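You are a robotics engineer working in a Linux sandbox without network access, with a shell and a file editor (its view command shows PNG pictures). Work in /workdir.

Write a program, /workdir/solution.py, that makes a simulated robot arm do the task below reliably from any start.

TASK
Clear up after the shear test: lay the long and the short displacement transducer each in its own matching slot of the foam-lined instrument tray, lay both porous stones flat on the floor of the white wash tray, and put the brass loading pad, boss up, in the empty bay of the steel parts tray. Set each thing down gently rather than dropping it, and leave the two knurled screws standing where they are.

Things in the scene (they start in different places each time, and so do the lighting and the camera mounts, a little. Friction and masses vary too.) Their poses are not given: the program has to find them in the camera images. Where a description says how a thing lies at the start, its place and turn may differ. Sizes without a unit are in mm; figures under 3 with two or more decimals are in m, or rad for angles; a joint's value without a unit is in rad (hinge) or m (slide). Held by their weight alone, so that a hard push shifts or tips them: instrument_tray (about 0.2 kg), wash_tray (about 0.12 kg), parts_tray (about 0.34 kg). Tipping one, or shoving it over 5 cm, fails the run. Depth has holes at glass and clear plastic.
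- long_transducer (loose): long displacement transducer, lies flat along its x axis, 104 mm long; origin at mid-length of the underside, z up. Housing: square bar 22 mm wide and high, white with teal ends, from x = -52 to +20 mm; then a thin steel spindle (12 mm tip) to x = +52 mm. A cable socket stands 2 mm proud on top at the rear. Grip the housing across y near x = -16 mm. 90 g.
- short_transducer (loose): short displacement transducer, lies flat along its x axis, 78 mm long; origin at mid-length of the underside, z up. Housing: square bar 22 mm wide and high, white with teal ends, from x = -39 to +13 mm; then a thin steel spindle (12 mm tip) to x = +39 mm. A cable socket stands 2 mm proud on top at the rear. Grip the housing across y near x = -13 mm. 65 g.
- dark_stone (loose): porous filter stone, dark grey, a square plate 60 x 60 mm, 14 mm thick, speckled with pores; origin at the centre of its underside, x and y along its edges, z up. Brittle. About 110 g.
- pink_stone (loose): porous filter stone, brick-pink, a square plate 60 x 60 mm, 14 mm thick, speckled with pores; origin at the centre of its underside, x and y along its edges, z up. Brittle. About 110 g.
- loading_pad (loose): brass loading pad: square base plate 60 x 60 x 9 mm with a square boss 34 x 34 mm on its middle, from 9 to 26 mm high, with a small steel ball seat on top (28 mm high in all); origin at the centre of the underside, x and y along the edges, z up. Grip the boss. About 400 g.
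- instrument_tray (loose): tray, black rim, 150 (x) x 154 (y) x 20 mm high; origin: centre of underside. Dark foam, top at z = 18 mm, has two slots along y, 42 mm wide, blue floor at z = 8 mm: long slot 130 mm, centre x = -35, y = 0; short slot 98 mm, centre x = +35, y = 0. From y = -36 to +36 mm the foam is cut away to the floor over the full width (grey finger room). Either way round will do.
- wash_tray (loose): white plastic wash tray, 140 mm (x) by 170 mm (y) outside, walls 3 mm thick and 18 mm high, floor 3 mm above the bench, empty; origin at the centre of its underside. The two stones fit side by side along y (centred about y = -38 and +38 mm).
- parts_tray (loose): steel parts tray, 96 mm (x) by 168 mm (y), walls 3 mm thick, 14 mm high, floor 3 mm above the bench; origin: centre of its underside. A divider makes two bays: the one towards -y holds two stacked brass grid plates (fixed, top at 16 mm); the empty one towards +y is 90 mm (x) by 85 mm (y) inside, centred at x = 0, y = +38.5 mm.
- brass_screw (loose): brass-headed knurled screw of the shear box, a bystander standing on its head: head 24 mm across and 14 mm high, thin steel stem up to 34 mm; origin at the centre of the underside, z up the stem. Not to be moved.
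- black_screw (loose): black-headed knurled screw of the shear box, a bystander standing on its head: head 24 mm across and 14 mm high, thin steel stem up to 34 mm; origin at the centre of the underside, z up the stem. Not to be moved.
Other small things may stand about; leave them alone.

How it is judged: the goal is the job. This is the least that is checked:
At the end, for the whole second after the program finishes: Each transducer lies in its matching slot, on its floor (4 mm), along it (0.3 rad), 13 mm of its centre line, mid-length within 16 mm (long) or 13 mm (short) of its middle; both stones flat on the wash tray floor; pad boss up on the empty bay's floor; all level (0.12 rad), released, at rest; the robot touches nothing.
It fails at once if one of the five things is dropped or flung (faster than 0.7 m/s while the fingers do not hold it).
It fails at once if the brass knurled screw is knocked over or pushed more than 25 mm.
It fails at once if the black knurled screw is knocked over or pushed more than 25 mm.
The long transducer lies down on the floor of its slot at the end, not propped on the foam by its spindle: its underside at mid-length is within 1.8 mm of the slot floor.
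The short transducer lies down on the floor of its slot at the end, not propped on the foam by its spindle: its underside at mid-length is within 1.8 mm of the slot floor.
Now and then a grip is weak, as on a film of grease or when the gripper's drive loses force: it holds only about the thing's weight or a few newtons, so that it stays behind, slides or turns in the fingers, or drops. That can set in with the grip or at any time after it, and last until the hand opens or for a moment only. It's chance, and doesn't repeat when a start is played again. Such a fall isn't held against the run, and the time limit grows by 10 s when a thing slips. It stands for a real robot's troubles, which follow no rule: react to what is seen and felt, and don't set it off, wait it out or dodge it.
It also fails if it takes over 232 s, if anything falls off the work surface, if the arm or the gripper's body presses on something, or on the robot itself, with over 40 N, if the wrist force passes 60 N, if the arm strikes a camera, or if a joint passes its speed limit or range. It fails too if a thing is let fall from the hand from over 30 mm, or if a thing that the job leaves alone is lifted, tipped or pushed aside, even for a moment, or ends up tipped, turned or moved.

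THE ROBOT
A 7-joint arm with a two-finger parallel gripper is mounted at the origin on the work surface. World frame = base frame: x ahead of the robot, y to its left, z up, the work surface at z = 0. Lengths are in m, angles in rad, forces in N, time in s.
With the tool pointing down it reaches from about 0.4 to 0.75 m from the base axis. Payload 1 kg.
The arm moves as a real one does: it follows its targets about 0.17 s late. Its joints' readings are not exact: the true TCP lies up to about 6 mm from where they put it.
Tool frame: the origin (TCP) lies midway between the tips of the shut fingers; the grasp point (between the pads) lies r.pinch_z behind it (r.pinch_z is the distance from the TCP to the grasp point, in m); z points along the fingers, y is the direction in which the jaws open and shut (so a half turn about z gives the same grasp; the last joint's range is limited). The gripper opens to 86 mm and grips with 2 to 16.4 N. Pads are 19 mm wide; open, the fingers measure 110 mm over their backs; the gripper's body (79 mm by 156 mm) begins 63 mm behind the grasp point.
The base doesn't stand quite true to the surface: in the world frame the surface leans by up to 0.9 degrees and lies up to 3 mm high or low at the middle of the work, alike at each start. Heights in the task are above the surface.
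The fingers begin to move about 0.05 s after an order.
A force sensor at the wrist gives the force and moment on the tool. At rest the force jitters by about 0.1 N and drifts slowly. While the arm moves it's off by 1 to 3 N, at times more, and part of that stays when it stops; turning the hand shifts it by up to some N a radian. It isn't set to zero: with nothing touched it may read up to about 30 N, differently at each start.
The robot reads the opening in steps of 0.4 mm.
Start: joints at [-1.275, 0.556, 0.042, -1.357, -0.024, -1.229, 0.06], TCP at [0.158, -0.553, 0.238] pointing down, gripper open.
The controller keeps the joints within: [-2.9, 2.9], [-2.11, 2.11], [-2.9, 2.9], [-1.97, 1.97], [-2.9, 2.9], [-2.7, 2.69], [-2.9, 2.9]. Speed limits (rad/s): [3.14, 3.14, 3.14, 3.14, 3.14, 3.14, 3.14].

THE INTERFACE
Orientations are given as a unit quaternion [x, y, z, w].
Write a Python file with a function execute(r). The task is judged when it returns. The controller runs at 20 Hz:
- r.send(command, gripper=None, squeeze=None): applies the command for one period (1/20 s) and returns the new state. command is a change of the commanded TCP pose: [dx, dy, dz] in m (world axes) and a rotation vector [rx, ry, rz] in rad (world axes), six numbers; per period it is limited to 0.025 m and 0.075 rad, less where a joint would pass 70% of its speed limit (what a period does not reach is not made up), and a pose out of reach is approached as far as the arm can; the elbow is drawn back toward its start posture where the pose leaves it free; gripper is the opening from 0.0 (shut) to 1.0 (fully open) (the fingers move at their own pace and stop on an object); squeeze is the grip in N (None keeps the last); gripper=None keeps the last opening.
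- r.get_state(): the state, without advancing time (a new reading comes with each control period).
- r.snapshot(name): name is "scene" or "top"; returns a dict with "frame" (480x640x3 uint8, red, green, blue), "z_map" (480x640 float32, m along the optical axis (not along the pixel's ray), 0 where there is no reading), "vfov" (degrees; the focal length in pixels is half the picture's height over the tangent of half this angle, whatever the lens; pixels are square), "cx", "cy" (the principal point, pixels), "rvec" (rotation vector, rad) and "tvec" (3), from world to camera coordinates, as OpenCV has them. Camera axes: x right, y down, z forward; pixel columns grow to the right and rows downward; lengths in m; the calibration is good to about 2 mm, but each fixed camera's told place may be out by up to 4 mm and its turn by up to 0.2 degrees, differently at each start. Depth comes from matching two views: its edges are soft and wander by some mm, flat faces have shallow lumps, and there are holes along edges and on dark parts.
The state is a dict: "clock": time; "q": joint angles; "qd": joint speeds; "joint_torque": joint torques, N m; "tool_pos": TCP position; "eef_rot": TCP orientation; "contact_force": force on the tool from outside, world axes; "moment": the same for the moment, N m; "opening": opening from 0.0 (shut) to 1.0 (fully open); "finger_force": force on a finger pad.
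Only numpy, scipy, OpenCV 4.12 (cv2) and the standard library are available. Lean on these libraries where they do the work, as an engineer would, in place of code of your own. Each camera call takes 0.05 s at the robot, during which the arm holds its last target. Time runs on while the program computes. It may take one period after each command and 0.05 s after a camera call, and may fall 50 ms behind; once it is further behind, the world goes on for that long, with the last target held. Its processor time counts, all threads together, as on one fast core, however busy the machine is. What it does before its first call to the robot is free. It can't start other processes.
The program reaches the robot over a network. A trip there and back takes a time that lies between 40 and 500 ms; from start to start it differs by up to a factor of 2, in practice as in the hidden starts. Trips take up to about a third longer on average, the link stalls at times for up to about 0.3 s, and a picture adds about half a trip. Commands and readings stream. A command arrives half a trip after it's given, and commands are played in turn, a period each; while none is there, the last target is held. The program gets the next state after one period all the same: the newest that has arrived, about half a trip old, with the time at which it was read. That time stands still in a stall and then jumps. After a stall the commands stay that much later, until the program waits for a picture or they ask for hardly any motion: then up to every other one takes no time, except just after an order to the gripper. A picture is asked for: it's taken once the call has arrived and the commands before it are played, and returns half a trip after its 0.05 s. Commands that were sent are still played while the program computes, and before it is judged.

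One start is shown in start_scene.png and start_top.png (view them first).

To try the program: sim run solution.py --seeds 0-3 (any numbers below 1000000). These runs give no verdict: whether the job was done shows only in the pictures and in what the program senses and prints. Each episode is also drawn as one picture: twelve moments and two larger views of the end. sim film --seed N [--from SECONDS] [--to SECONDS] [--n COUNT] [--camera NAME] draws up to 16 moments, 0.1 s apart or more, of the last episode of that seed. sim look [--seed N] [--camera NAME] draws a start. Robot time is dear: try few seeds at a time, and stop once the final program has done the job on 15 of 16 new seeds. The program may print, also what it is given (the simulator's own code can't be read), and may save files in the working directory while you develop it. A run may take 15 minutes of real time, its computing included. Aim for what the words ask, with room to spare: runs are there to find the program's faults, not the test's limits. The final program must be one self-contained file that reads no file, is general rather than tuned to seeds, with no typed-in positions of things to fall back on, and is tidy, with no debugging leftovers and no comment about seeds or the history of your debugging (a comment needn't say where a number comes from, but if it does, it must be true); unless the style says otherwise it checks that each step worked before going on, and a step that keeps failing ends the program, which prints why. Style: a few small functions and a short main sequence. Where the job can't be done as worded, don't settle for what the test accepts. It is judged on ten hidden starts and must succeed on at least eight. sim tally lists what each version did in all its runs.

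View /workdir/start_scene.png

View /workdir/start_top.png

```bash
cd /workdir; ls -la; sim --help; sim run --help; sim look --help; sim film --help; nproc; python3 -c "import cv2,scipy,numpy;print(cv2.__version__,scipy.__version__,numpy.__version__)"
```

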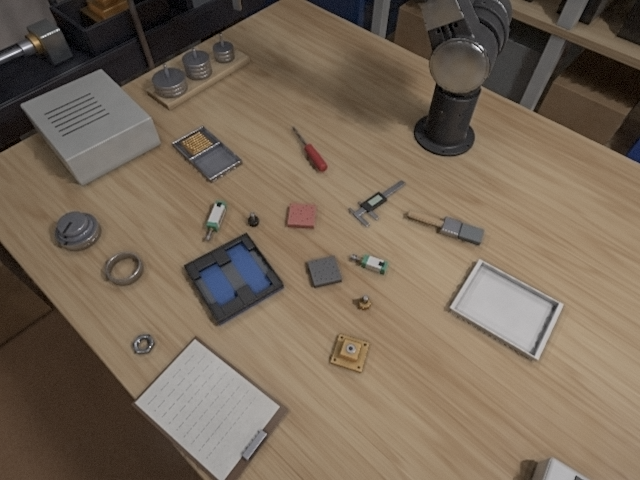

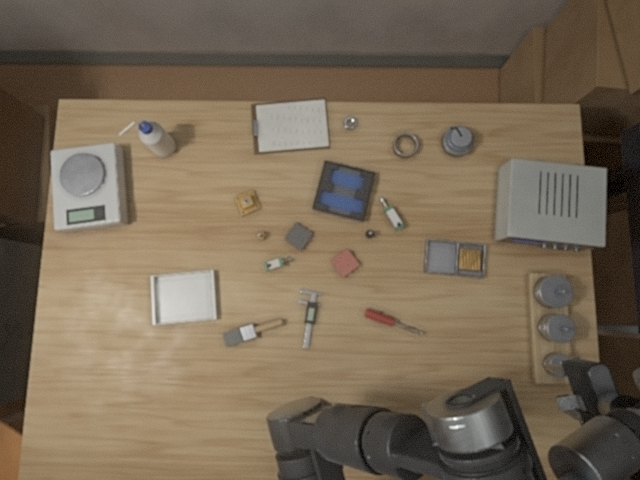

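```text
total 840
drwxr-xr-x  3 agent agent   4096 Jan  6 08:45 .
drwxr-xr-x 23 root  root    4096 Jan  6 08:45 ..
drwxr-xr-x  2 agent agent   4096 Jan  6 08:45 pics
-rw-r--r--  1 agent agent 426076 Jan  1  1970 start_scene.png
-rw-r--r--  1 agent agent 416431 Jan  1  1970 start_top.png
usage: sim [-h] {run,look,film,tally} ...

positional arguments:
  {run,look,film,tally}

options:
  -h, --help            show this help message and exit
usage: sim run [-h] [--seeds SEEDS] [--film] program

positional arguments:
  program

options:
  -h, --help     show this help message and exit
  --seeds SEEDS
  --film
usage: sim look [-h] [--seed SEED] [--camera CAMERA]

options:
  -h, --help       show this help message and exit
  --seed SEED
  --camera CAMERA
usage: sim film [-h] [--seed SEED] [--from START] [--to STOP] [--n N]
                [--camera CAMERA]

options:
  -h, --help       show this help message and exit
  --seed SEED
  --from START
  --to STOP
  --n N
  --camera CAMERA
4
4.12.0 1.16.1 2.3.5
```

```bash
cd /workdir; mkdir -p data; cat > grab.py <<'E'
import pickle, time, os
import numpy as np
def execute(r):
    s=r.get_state(); print(s, r.pinch_z, [a for a in dir(r) if not a.startswith('_')])
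    d={'scene':[], 'top':[], 'state':s}
    for i in range(3):
        for n in ('scene','top'):
            d[n].append(r.snapshot(n))
            print(r.get_state()['clock'],end=' ')
    k=len(os.listdir('/workdir/data'))
    pickle.dump(d,open('/workdir/data/s_%d.pkl'%time.time_ns(),'wb'))
    for n in ('scene','top'): print({k:v for k,v in d[n][0].items() if k not in('frame','z_map')})
E
sim run grab.py --seeds 0-7; ls data pics; sim tally
```

```text
seed 0: ran (4.35 s)
  peaks (forces smoothed over 0.04 s; joint_speed as a share of its limit): {'wrist_N': 0.12, 'joint_speed': 0.0}
  printed:
    {'clock': 0.0, 'q': array([-1.27516769,  0.5558611 ,  0.0436943 , -1.36545814, -0.02153164,
           -1.22927906,  0.06033225]), 'qd': array([-7.70472181e-03, -1.27447774e-03, -5.45126080e-03, -4.94774535e-05,
           -2.21174593e-03,  1.44846159e-03,  3.11266343e-04]), 'joint_torque': array([ -0.5536286 , -39.96399339,  -1.84011821,   9.01322877,
            -0.65802583,  -0.09421642,   0.06320812]), 'tool_pos': array([ 0.15859612, -0.54897385,  0.23545944]), 'eef_rot': array([ 0.79879686, -0.60158424, -0.00275525, -0.00352003]), 'contact_force': array([  6.24950497,  12.06010296, -20.20376912]), 'moment': array([ 0.39751252, -0.02045406,  0.1093078 ]), 'finger_force': 0.0, 'opening': 0.9988543371522095} 0.0115 ['Unreachable', 'get_state', 'pinch_z', 'send', 'snapshot']
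    0.3333 0.875 1.325 1.825 2.3583 2.9167 {'vfov': 56.045369207746155, 'cx': 316.1882641272494, 'cy': 239.92098467574453, 'rvec': array([ 1.07300083,  2.61884327, -0.75213113]), 'tvec': array([ 0.36163546, -0.28358658,  1.20486451])}
    {'vfov': 61.537341087035024, 'cx': 315.7990134985069, 'cy': 245.95100487315005, 'rvec': array([ 2.11583818, -2.12928299,  0.19177637]), 'tvec': array([-0.01688663,  0.5142076 ,  1.0790106 ])}
seed 1: ran (4.15 s)
  peaks (forces smoothed over 0.04 s; joint_speed as a share of its limit): {'wrist_N': 0.12, 'joint_speed': 0.0}
  printed:
    {'clock': 0.0, 'q': array([-1.27514824,  0.55587893,  0.04366718, -1.3654775 , -0.02152614,
           -1.22922763,  0.06029382]), 'qd': array([-0.00745292, -0.00063499, -0.00216603,  0.00144017, -0.0019956 ,
            0.00014142,  0.00080459]), 'joint_torque': array([ -0.54443212, -39.89556292,  -1.80722118,   9.09468761,
            -0.59706882,  -0.06793432,   0.06213668]), 'tool_pos': array([ 0.15859685, -0.54897822,  0.23544401]), 'eef_rot': array([ 0.79880688, -0.60157098, -0.00275175, -0.0035129 ]), 'contact_force': array([  1.8093634 , -11.46262945,  -5.20888105]), 'moment': array([ 0.02745124, -0.01605889,  0.03241497]), 'finger_force': 0.0, 'opening': 0.9988543371522095} 0.0115 ['Unreachable', 'get_state', 'pinch_z', 'send', 'snapshot']
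    0.3417 0.7667 1.2 1.675 2.2417 2.6667 {'vfov': 56.045369207746155, 'cx': 316.1882641272494, 'cy': 239.92098467574453, 'rvec': array([ 1.13137108,  2.58413064, -0.74261351]), 'tvec': array([ 0.33794632, -0.30596509,  1.17528177])}
    {'vfov': 61.537341087035024, 'cx': 315.7990134985069, 'cy': 245.95100487315005, 'rvec': array([ 2.09418411, -2.13831221,  0.19602254]), 'tvec': array([0.0029629 , 0.51241959, 1.09974513])}
seed 2: ran (4.41 s)
  peaks (forces smoothed over 0.04 s; joint_speed as a share of its limit): {'wrist_N': 0.12, 'joint_speed': 0.0}
  printed:
    {'clock': 0.0, 'q': array([-1.27512207,  0.55587959,  0.04367969, -1.36545995, -0.0215473 ,
           -1.22921203,  0.06030677]), 'qd': array([-4.90938554e-03,  5.20370464e-05, -2.99326351e-03, -1.30482037e-03,
           -2.20816522e-03, -7.37192009e-04,  2.72314002e-04]), 'joint_torque': array([-5.54863108e-01, -3.99583743e+01, -1.90949595e+00,  9.01248236e+00,
           -6.39278570e-01, -8.95721446e-02, -1.08102714e-02]), 'tool_pos': array([ 0.15861586, -0.5489873 ,  0.23544956]), 'eef_rot': array([ 0.79881616, -0.6015588 , -0.00274188, -0.00349819]), 'contact_force': array([ -0.46682524,  -4.39643792, -17.32911564]), 'moment': array([ 0.08806624, -0.26085431,  0.06281271]), 'finger_force': 0.0, 'opening': 0.9988543371522095} 0.0115 ['Unreachable', 'get_state', 'pinch_z', 'send', 'snapshot']
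    0.3333 0.8583 1.3583 1.8833 2.425 2.9417 {'vfov': 56.045369207746155, 'cx': 316.1882641272494, 'cy': 239.92098467574453, 'rvec': array([ 1.09458158,  2.60866928, -0.78732316]), 'tvec': array([ 0.38000199, -0.2897537 ,  1.20539173])}
    {'vfov': 61.537341087035024, 'cx': 315.7990134985069, 'cy': 245.95100487315005, 'rvec': array([ 2.14945077, -2.11435305,  0.2217081 ]), 'tvec': array([-0.02652044,  0.51613323,  1.10373299])}
seed 3: ran (6.44 s)
  peaks (forces smoothed over 0.04 s; joint_speed as a share of its limit): {'wrist_N': 0.12, 'joint_speed': 0.0}
  printed:
    {'clock': 0.0, 'q': array([-1.27514093,  0.55587609,  0.04366026, -1.36546216, -0.02149997,
           -1.22923787,  0.06031291]), 'qd': array([-5.80821055e-03,  3.91880918e-04, -4.36499859e-03, -9.03900270e-04,
           -3.04240749e-03, -2.21334337e-03,  4.77607590e-05]), 'joint_torque': array([ -0.48538833, -39.92915216,  -1.87376915,   8.94998803,
            -0.64105764,  -0.04985337,   0.07641841]), 'tool_pos': array([ 0.15860539, -0.54897798,  0.23544995]), 'eef_rot': array([ 0.79879881, -0.60158171, -0.00274284, -0.00351938]), 'contact_force': array([ 5.6819105 , -0.03446319,  0.50792849]), 'moment': array([-0.00628941, -0.07610643,  0.04189749]), 'finger_force': 0.0, 'opening': 0.9988543371522095} 0.0115 ['Unreachable', 'get_state', 'pinch_z', 'send', 'snapshot']
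    0.5917 1.4 2.1417 3.125 4.025 4.8833 {'vfov': 56.045369207746155, 'cx': 316.1882641272494, 'cy': 239.92098467574453, 'rvec': array([ 1.10254711,  2.60454292, -0.76487129]), 'tvec': array([ 0.37411778, -0.29324468,  1.20117213])}
    {'vfov': 61.537341087035024, 'cx': 315.7990134985069, 'cy': 245.95100487315005, 'rvec': array([ 2.15484368, -2.10778472,  0.15150329]), 'tvec': array([-0.00396907,  0.49701265,  1.11796627])}
seed 4: ran (5.92 s)
  peaks (forces smoothed over 0.04 s; joint_speed as a share of its limit): {'wrist_N': 0.12, 'joint_speed': 0.0}
  printed:
    {'clock': 0.0, 'q': array([-1.27514366,  0.55587974,  0.0436742 , -1.36544657, -0.02152209,
           -1.2292392 ,  0.06027071]), 'qd': array([-6.48064790e-03, -1.32599752e-03, -4.81570892e-03,  3.56628280e-04,
           -2.38199389e-03, -1.51055853e-03,  4.32961574e-05]), 'joint_torque': array([-5.30305640e-01, -4.00137555e+01, -1.89877587e+00,  9.02503171e+00,
           -6.72187514e-01,  5.15195901e-04, -2.73875477e-02]), 'tool_pos': array([ 0.15860696, -0.54898579,  0.23545317]), 'eef_rot': array([ 0.79881643, -0.60155837, -0.00274192, -0.00351081]), 'contact_force': array([-14.12782115,  -1.17105479,  -4.27952819]), 'moment': array([-0.06080923,  0.38384508,  0.12478892]), 'finger_force': 0.0, 'opening': 0.9988543371522095} 0.0115 ['Unreachable', 'get_state', 'pinch_z', 'send', 'snapshot']
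    0.4917 1.4 2.175 2.875 3.5417 4.4083 {'vfov': 56.045369207746155, 'cx': 316.1882641272494, 'cy': 239.92098467574453, 'rvec': array([ 1.13179956,  2.56975092, -0.77990125]), 'tvec': array([ 0.32665128, -0.29353451,  1.21977614])}
    {'vfov': 61.537341087035024, 'cx': 315.7990134985069, 'cy': 245.95100487315005, 'rvec': array([ 2.1214802 , -2.09749404,  0.18359977]), 'tvec': array([-0.00797218,  0.51550526,  1.10316568])}
seed 5: ran (4.54 s)
  peaks (forces smoothed over 0.04 s; joint_speed as a share of its limit): {'wrist_N': 0.12, 'joint_speed': 0.0}
  printed:
    {'clock': 0.0, 'q': array([-1.27513946,  0.55585912,  0.04366914, -1.36549182, -0.02151839,
           -1.22926363,  0.06026482]), 'qd': array([-6.82737258e-03, -2.08771080e-03, -3.50156051e-03, -7.63203397e-05,
           -2.28340146e-03, -3.33738366e-03, -9.55057679e-04]), 'joint_torque': array([ -0.50176346, -40.03037605,  -1.83605825,   8.91848988,
            -0.68453596,  -0.10656674,   0.09113356]), 'tool_pos': array([ 0.15859941, -0.54896038,  0.23545028]), 'eef_rot': array([ 0.79881802, -0.60155608, -0.00276235, -0.0035245 ]), 'contact_force': array([  2.77994313, -14.19244129,  -2.76775365]), 'moment': array([-0.95629014, -0.09807787, -0.44639375]), 'finger_force': 0.0, 'opening': 0.9988543371522095} 0.0115 ['Unreachable', 'get_state', 'pinch_z', 'send', 'snapshot']
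    0.4833 1.0 1.5083 1.9833 2.5083 3.075 {'vfov': 56.045369207746155, 'cx': 316.1882641272494, 'cy': 239.92098467574453, 'rvec': array([ 1.03508054,  2.63339751, -0.75465092]), 'tvec': array([ 0.39222898, -0.27373263,  1.18791068])}
    {'vfov': 61.537341087035024, 'cx': 315.7990134985069, 'cy': 245.95100487315005, 'rvec': array([ 2.1170034 , -2.14685424,  0.20408102]), 'tvec': array([-0.00896716,  0.50554246,  1.09618552])}
seed 6: ran (4.95 s)
  peaks (forces smoothed over 0.04 s; joint_speed as a share of its limit): {'wrist_N': 0.12, 'joint_speed': 0.0}
  printed:
    {'clock': 0.0, 'q': array([-1.27516944,  0.55585593,  0.04366844, -1.36547051, -0.02155376,
           -1.22921538,  0.06029846]), 'qd': array([-0.00586927, -0.0014608 , -0.00457468,  0.000484  , -0.00269194,
           -0.00161576,  0.00020637]), 'joint_torque': array([-4.72273267e-01, -3.98991090e+01, -1.83719783e+00,  9.02550456e+00,
           -7.14773644e-01, -5.44955901e-02,  1.43598496e-02]), 'tool_pos': array([ 0.15858092, -0.54899205,  0.23546051]), 'eef_rot': array([ 0.79880229, -0.60157726, -0.00274141, -0.00349025]), 'contact_force': array([-6.31540458, 16.03357426,  1.78884244]), 'moment': array([ 0.49621246,  0.24513   , -0.44467807]), 'finger_force': 0.0, 'opening': 0.9988543371522095} 0.0115 ['Unreachable', 'get_state', 'pinch_z', 'send', 'snapshot']
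    0.3833 0.95 1.6167 2.2667 2.8583 3.4417 {'vfov': 56.045369207746155, 'cx': 316.1882641272494, 'cy': 239.92098467574453, 'rvec': array([ 1.11048903,  2.60575462, -0.74355194]), 'tvec': array([ 0.34905939, -0.29952129,  1.19818106])}
    {'vfov': 61.537341087035024, 'cx': 315.7990134985069, 'cy': 245.95100487315005, 'rvec': array([ 2.14356866, -2.11908962,  0.17338292]), 'tvec': array([-0.02751174,  0.51940901,  1.09899718])}
seed 7: ran (5.05 s)
  peaks (forces smoothed over 0.04 s; joint_speed as a share of its limit): {'wrist_N': 0.12, 'joint_speed': 0.0}
  printed:
    {'clock': 0.0, 'q': array([-1.27516231,  0.55588041,  0.04366429, -1.36549929, -0.02152193,
           -1.22925734,  0.06029744]), 'qd': array([-0.00590484, -0.00041019, -0.00261211, -0.00103633, -0.00240788,
           -0.00049197, -0.00060153]), 'joint_torque': array([ -0.41321603, -40.00582443,  -1.95100829,   9.08882976,
            -0.67721891,  -0.16778617,   0.06823761]), 'tool_pos': array([ 0.1585828 , -0.54896256,  0.23543607]), 'eef_rot': array([ 0.79880046, -0.60157933, -0.0027731 , -0.00352868]), 'contact_force': array([  3.36664996, -11.26350515,   1.25299923]), 'moment': array([-0.27238922, -0.0892051 , -0.09576829]), 'finger_force': 0.0, 'opening': 0.9988543371522095} 0.0115 ['Unreachable', 'get_state', 'pinch_z', 'send', 'snapshot']
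    0.525 1.075 1.675 2.2417 2.9083 3.5333 {'vfov': 56.045369207746155, 'cx': 316.1882641272494, 'cy': 239.92098467574453, 'rvec': array([ 1.09879903,  2.61269285, -0.77623144]), 'tvec': array([ 0.37646277, -0.28578246,  1.16325244])}
    {'vfov': 61.537341087035024, 'cx': 315.7990134985069, 'cy': 245.95100487315005, 'rvec': array([ 2.1372167 , -2.08043628,  0.1847653 ]), 'tvec': array([-0.01010975,  0.50930153,  1.08286221])}
8 run
data:
s_1799225193750540112.pkl
s_1799225193768902410.pkl
s_1799225194639989037.pkl
s_1799225198496723354.pkl
s_1799225215310447675.pkl
s_1799225219216496532.pkl
s_1799225219431756356.pkl
s_1799225223708755871.pkl

pics:
version 1, grab.py: 8 runs, on seeds 0-7; peak wrist force 0 N, highest fall 0 mm, largest shift of a thing to be left alone 0 mm
The program as it stands hasn't run.
```

```bash
cd /workdir; cat > vis.py <<'E'
import pickle,glob,cv2,numpy as np
def load(): return [pickle.load(open(f,'rb')) for f in sorted(glob.glob('data/s_*.pkl'))]
def cam(s):
    f=240/np.tan(np.radians(s['vfov'])/2); R=cv2.Rodrigues(s['rvec'])[0]; return f,R,s['tvec']
def cloud(s,z=None):
    f,R,t=cam(s); z=s['z_map'] if z is None else z
    v,u=np.mgrid[:480,:640]
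    P=np.stack([(u-s['cx'])/f*z,(v-s['cy'])/f*z,z],-1)
    return (P-t)@R
def ortho(s,img,z=0.01,res=0.001):
    f,R,t=cam(s)
    X,Y=np.meshgrid(np.arange(0.85,0.25,-res),np.arange(0.55,-0.55,-res),indexing='ij')
    P=np.stack([X,Y,X*0+z],-1)@R.T+t
    return cv2.remap(img,(P[...,0]/P[...,2]*f+s['cx']).astype('f4'),(P[...,1]/P[...,2]*f+s['cy']).astype('f4'),cv2.INTER_CUBIC)
if __name__=='__main__':
    D=load()
    cv2.imwrite('a.png',np.vstack([np.hstack([ortho(D[2*i+j]['top'][0],D[2*i+j]['top'][0]['frame'],res=.0012) for j in range(2)]) for i in range(4)])[...,::-1])
    d=D[0];rows=[]
    for n in('top','scene'):
        s=d[n][0];H=cloud(s)[...,2];h=cv2.applyColorMap(np.clip((H+.01)/.045*255,0,255).astype('u1'),cv2.COLORMAP_TURBO);h[s['z_map']==0]=0
        rows.append(np.hstack([ortho(s,s['frame'])[...,::-1],ortho(s,h)]))
        print(-cam(s)[1].T@s['tvec'])
        print(np.std(d[n][0]['frame'].astype(float)-d[n][1]['frame']), np.median(np.abs(d[n][0]['z_map']-d[n][1]['z_map'])))
    cv2.imwrite('b.png',np.vstack(rows))
E
python3 vis.py
```

View /workdir/a.png

View /workdir/b.png

```text
[ 0.30717578 -0.02454363  1.15498881]
3.405863749321406 0.0027703643
[0.87799926 0.37114532 0.86848632]
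2.7061461019797908 0.0023012161
```

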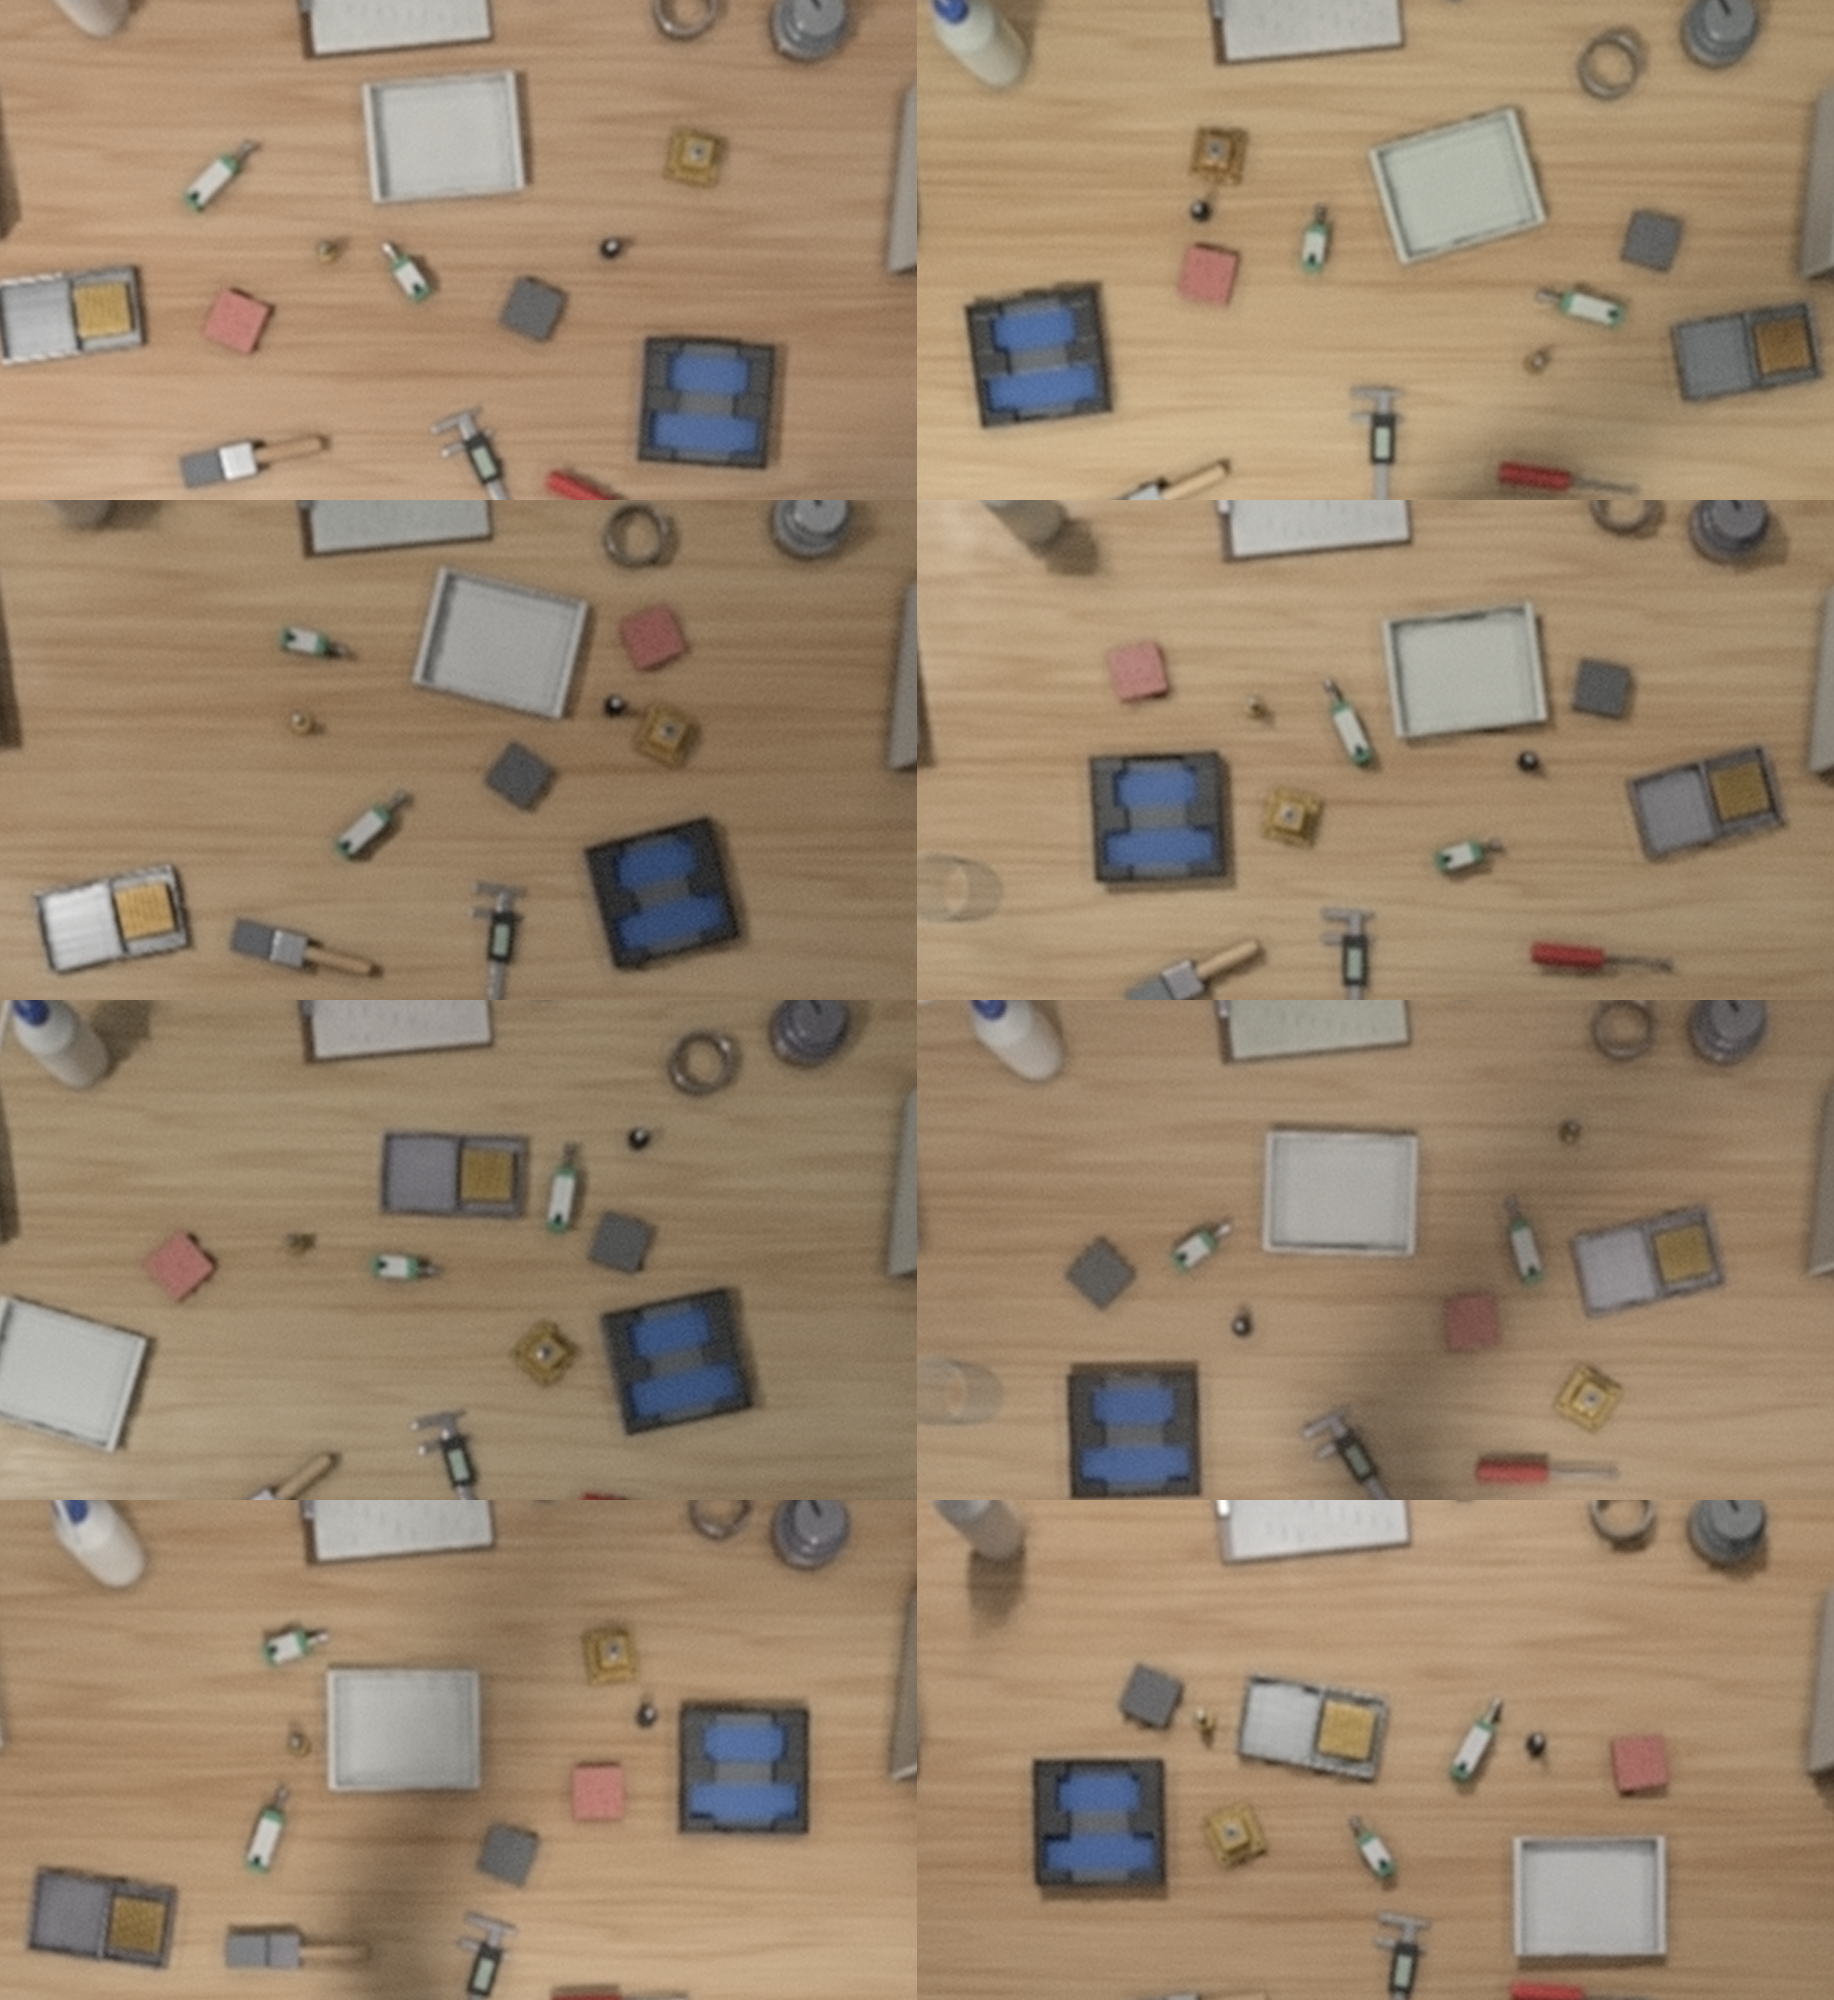

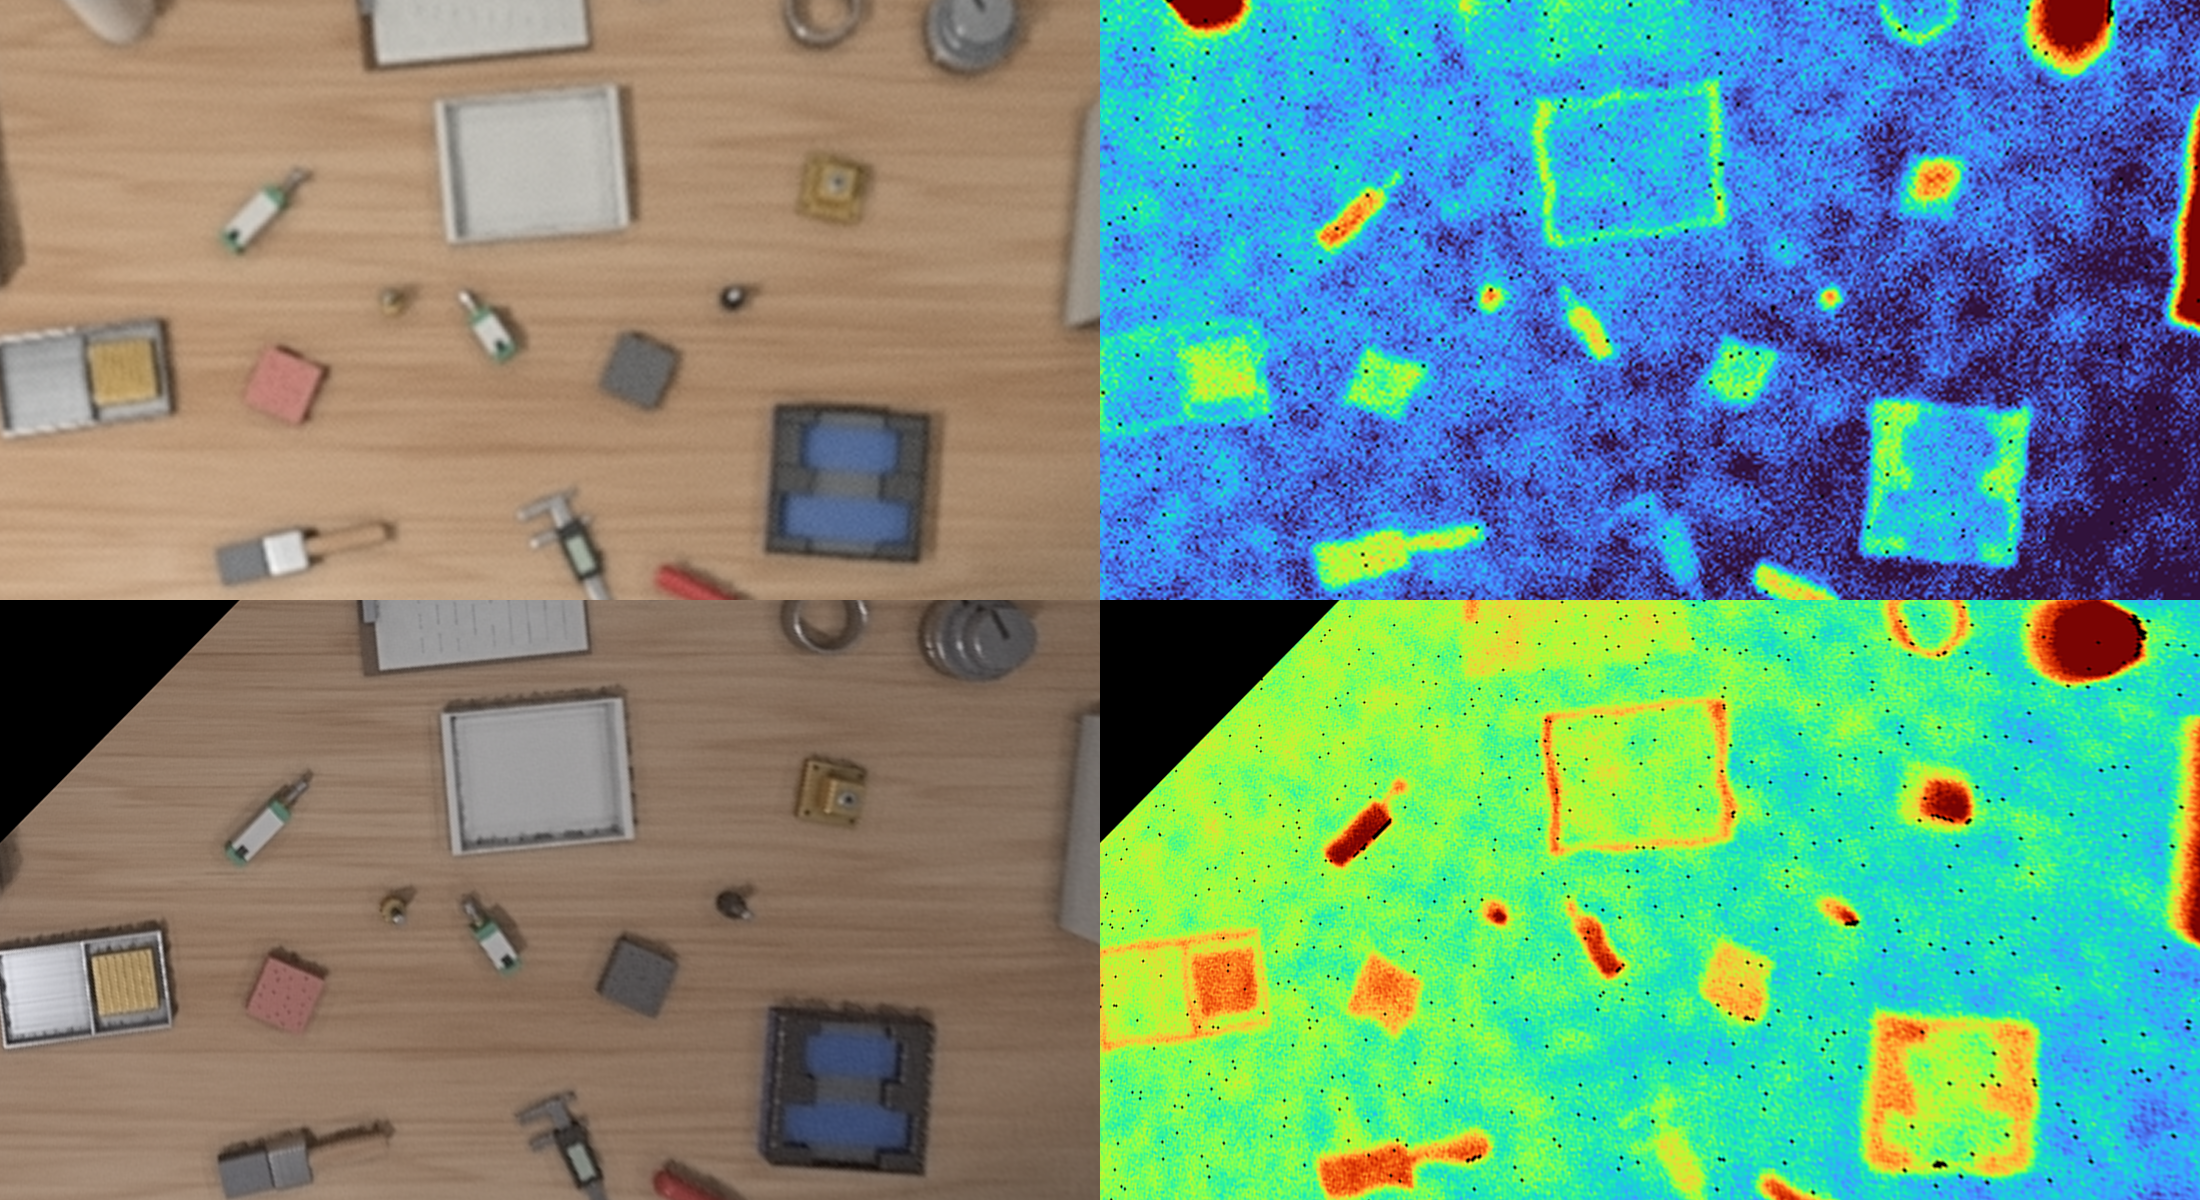

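```bash
cd /workdir; cat > v2.py <<'E'
from vis import *
np.set_printoptions(precision=2,suppress=True)
D=load()
for d in D:
    o=[]
    for n in('top','scene'):
        Z=np.stack([s['z_map'] for s in d[n]]); z=Z.sum(0)/np.maximum((Z>0).sum(0),1)
        P=cloud(d[n][0],z); m=(z>0)&(P[...,0]>.25)&(P[...,0]<.78)&(abs(P[...,1])<.5)&(abs(P[...,2])<.03)
        p=P[m];A=np.c_[np.ones(len(p)),p[:,0]-.55,p[:,1]];k=np.ones(len(p),bool)
        for i in range(8):
            c=np.linalg.lstsq(A[k],p[k,2],rcond=None)[0];e=p[:,2]-A@c;k=abs(e)<2.2*e[k].std()
        o+=[c*1000,round(e[k].std()*1000,2)]
    print(*o)
rows=[]
for d in D[:3]:
  for n in('top','scene'):
    s=d[n][0];F=np.mean([s['frame'] for s in d[n]],0).astype('u1')
    rows.append(ortho(s,F,res=.0005)[150:900,:])
cv2.imwrite('a.png',np.vstack(rows[:4])[...,::-1])
E
python3 v2.py
```

View /workdir/a.png

```text
[-3.83 11.25  8.21] 1.72 [7.68 7.7  8.94] 1.32
[-6.53 11.03 10.06] 1.8 [-4.38 11.32  8.84] 1.29
[-1.34 13.94  6.89] 1.76 [-5.64 10.84 10.54] 1.35
[-1.43 10.78  4.19] 1.79 [-2.77 11.71  4.96] 1.28
[-8.07 11.59  7.4 ] 1.79 [-0.9   8.44  5.72] 1.35
[ 1.91 11.96  3.41] 1.74 [-3.05 11.81  6.48] 1.3
[ 0.57 10.09  6.79] 1.74 [-2.89  9.31  8.44] 1.35
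[ 2.75 12.6   6.34] 1.8 [-4.38  7.74  6.86] 1.25
```

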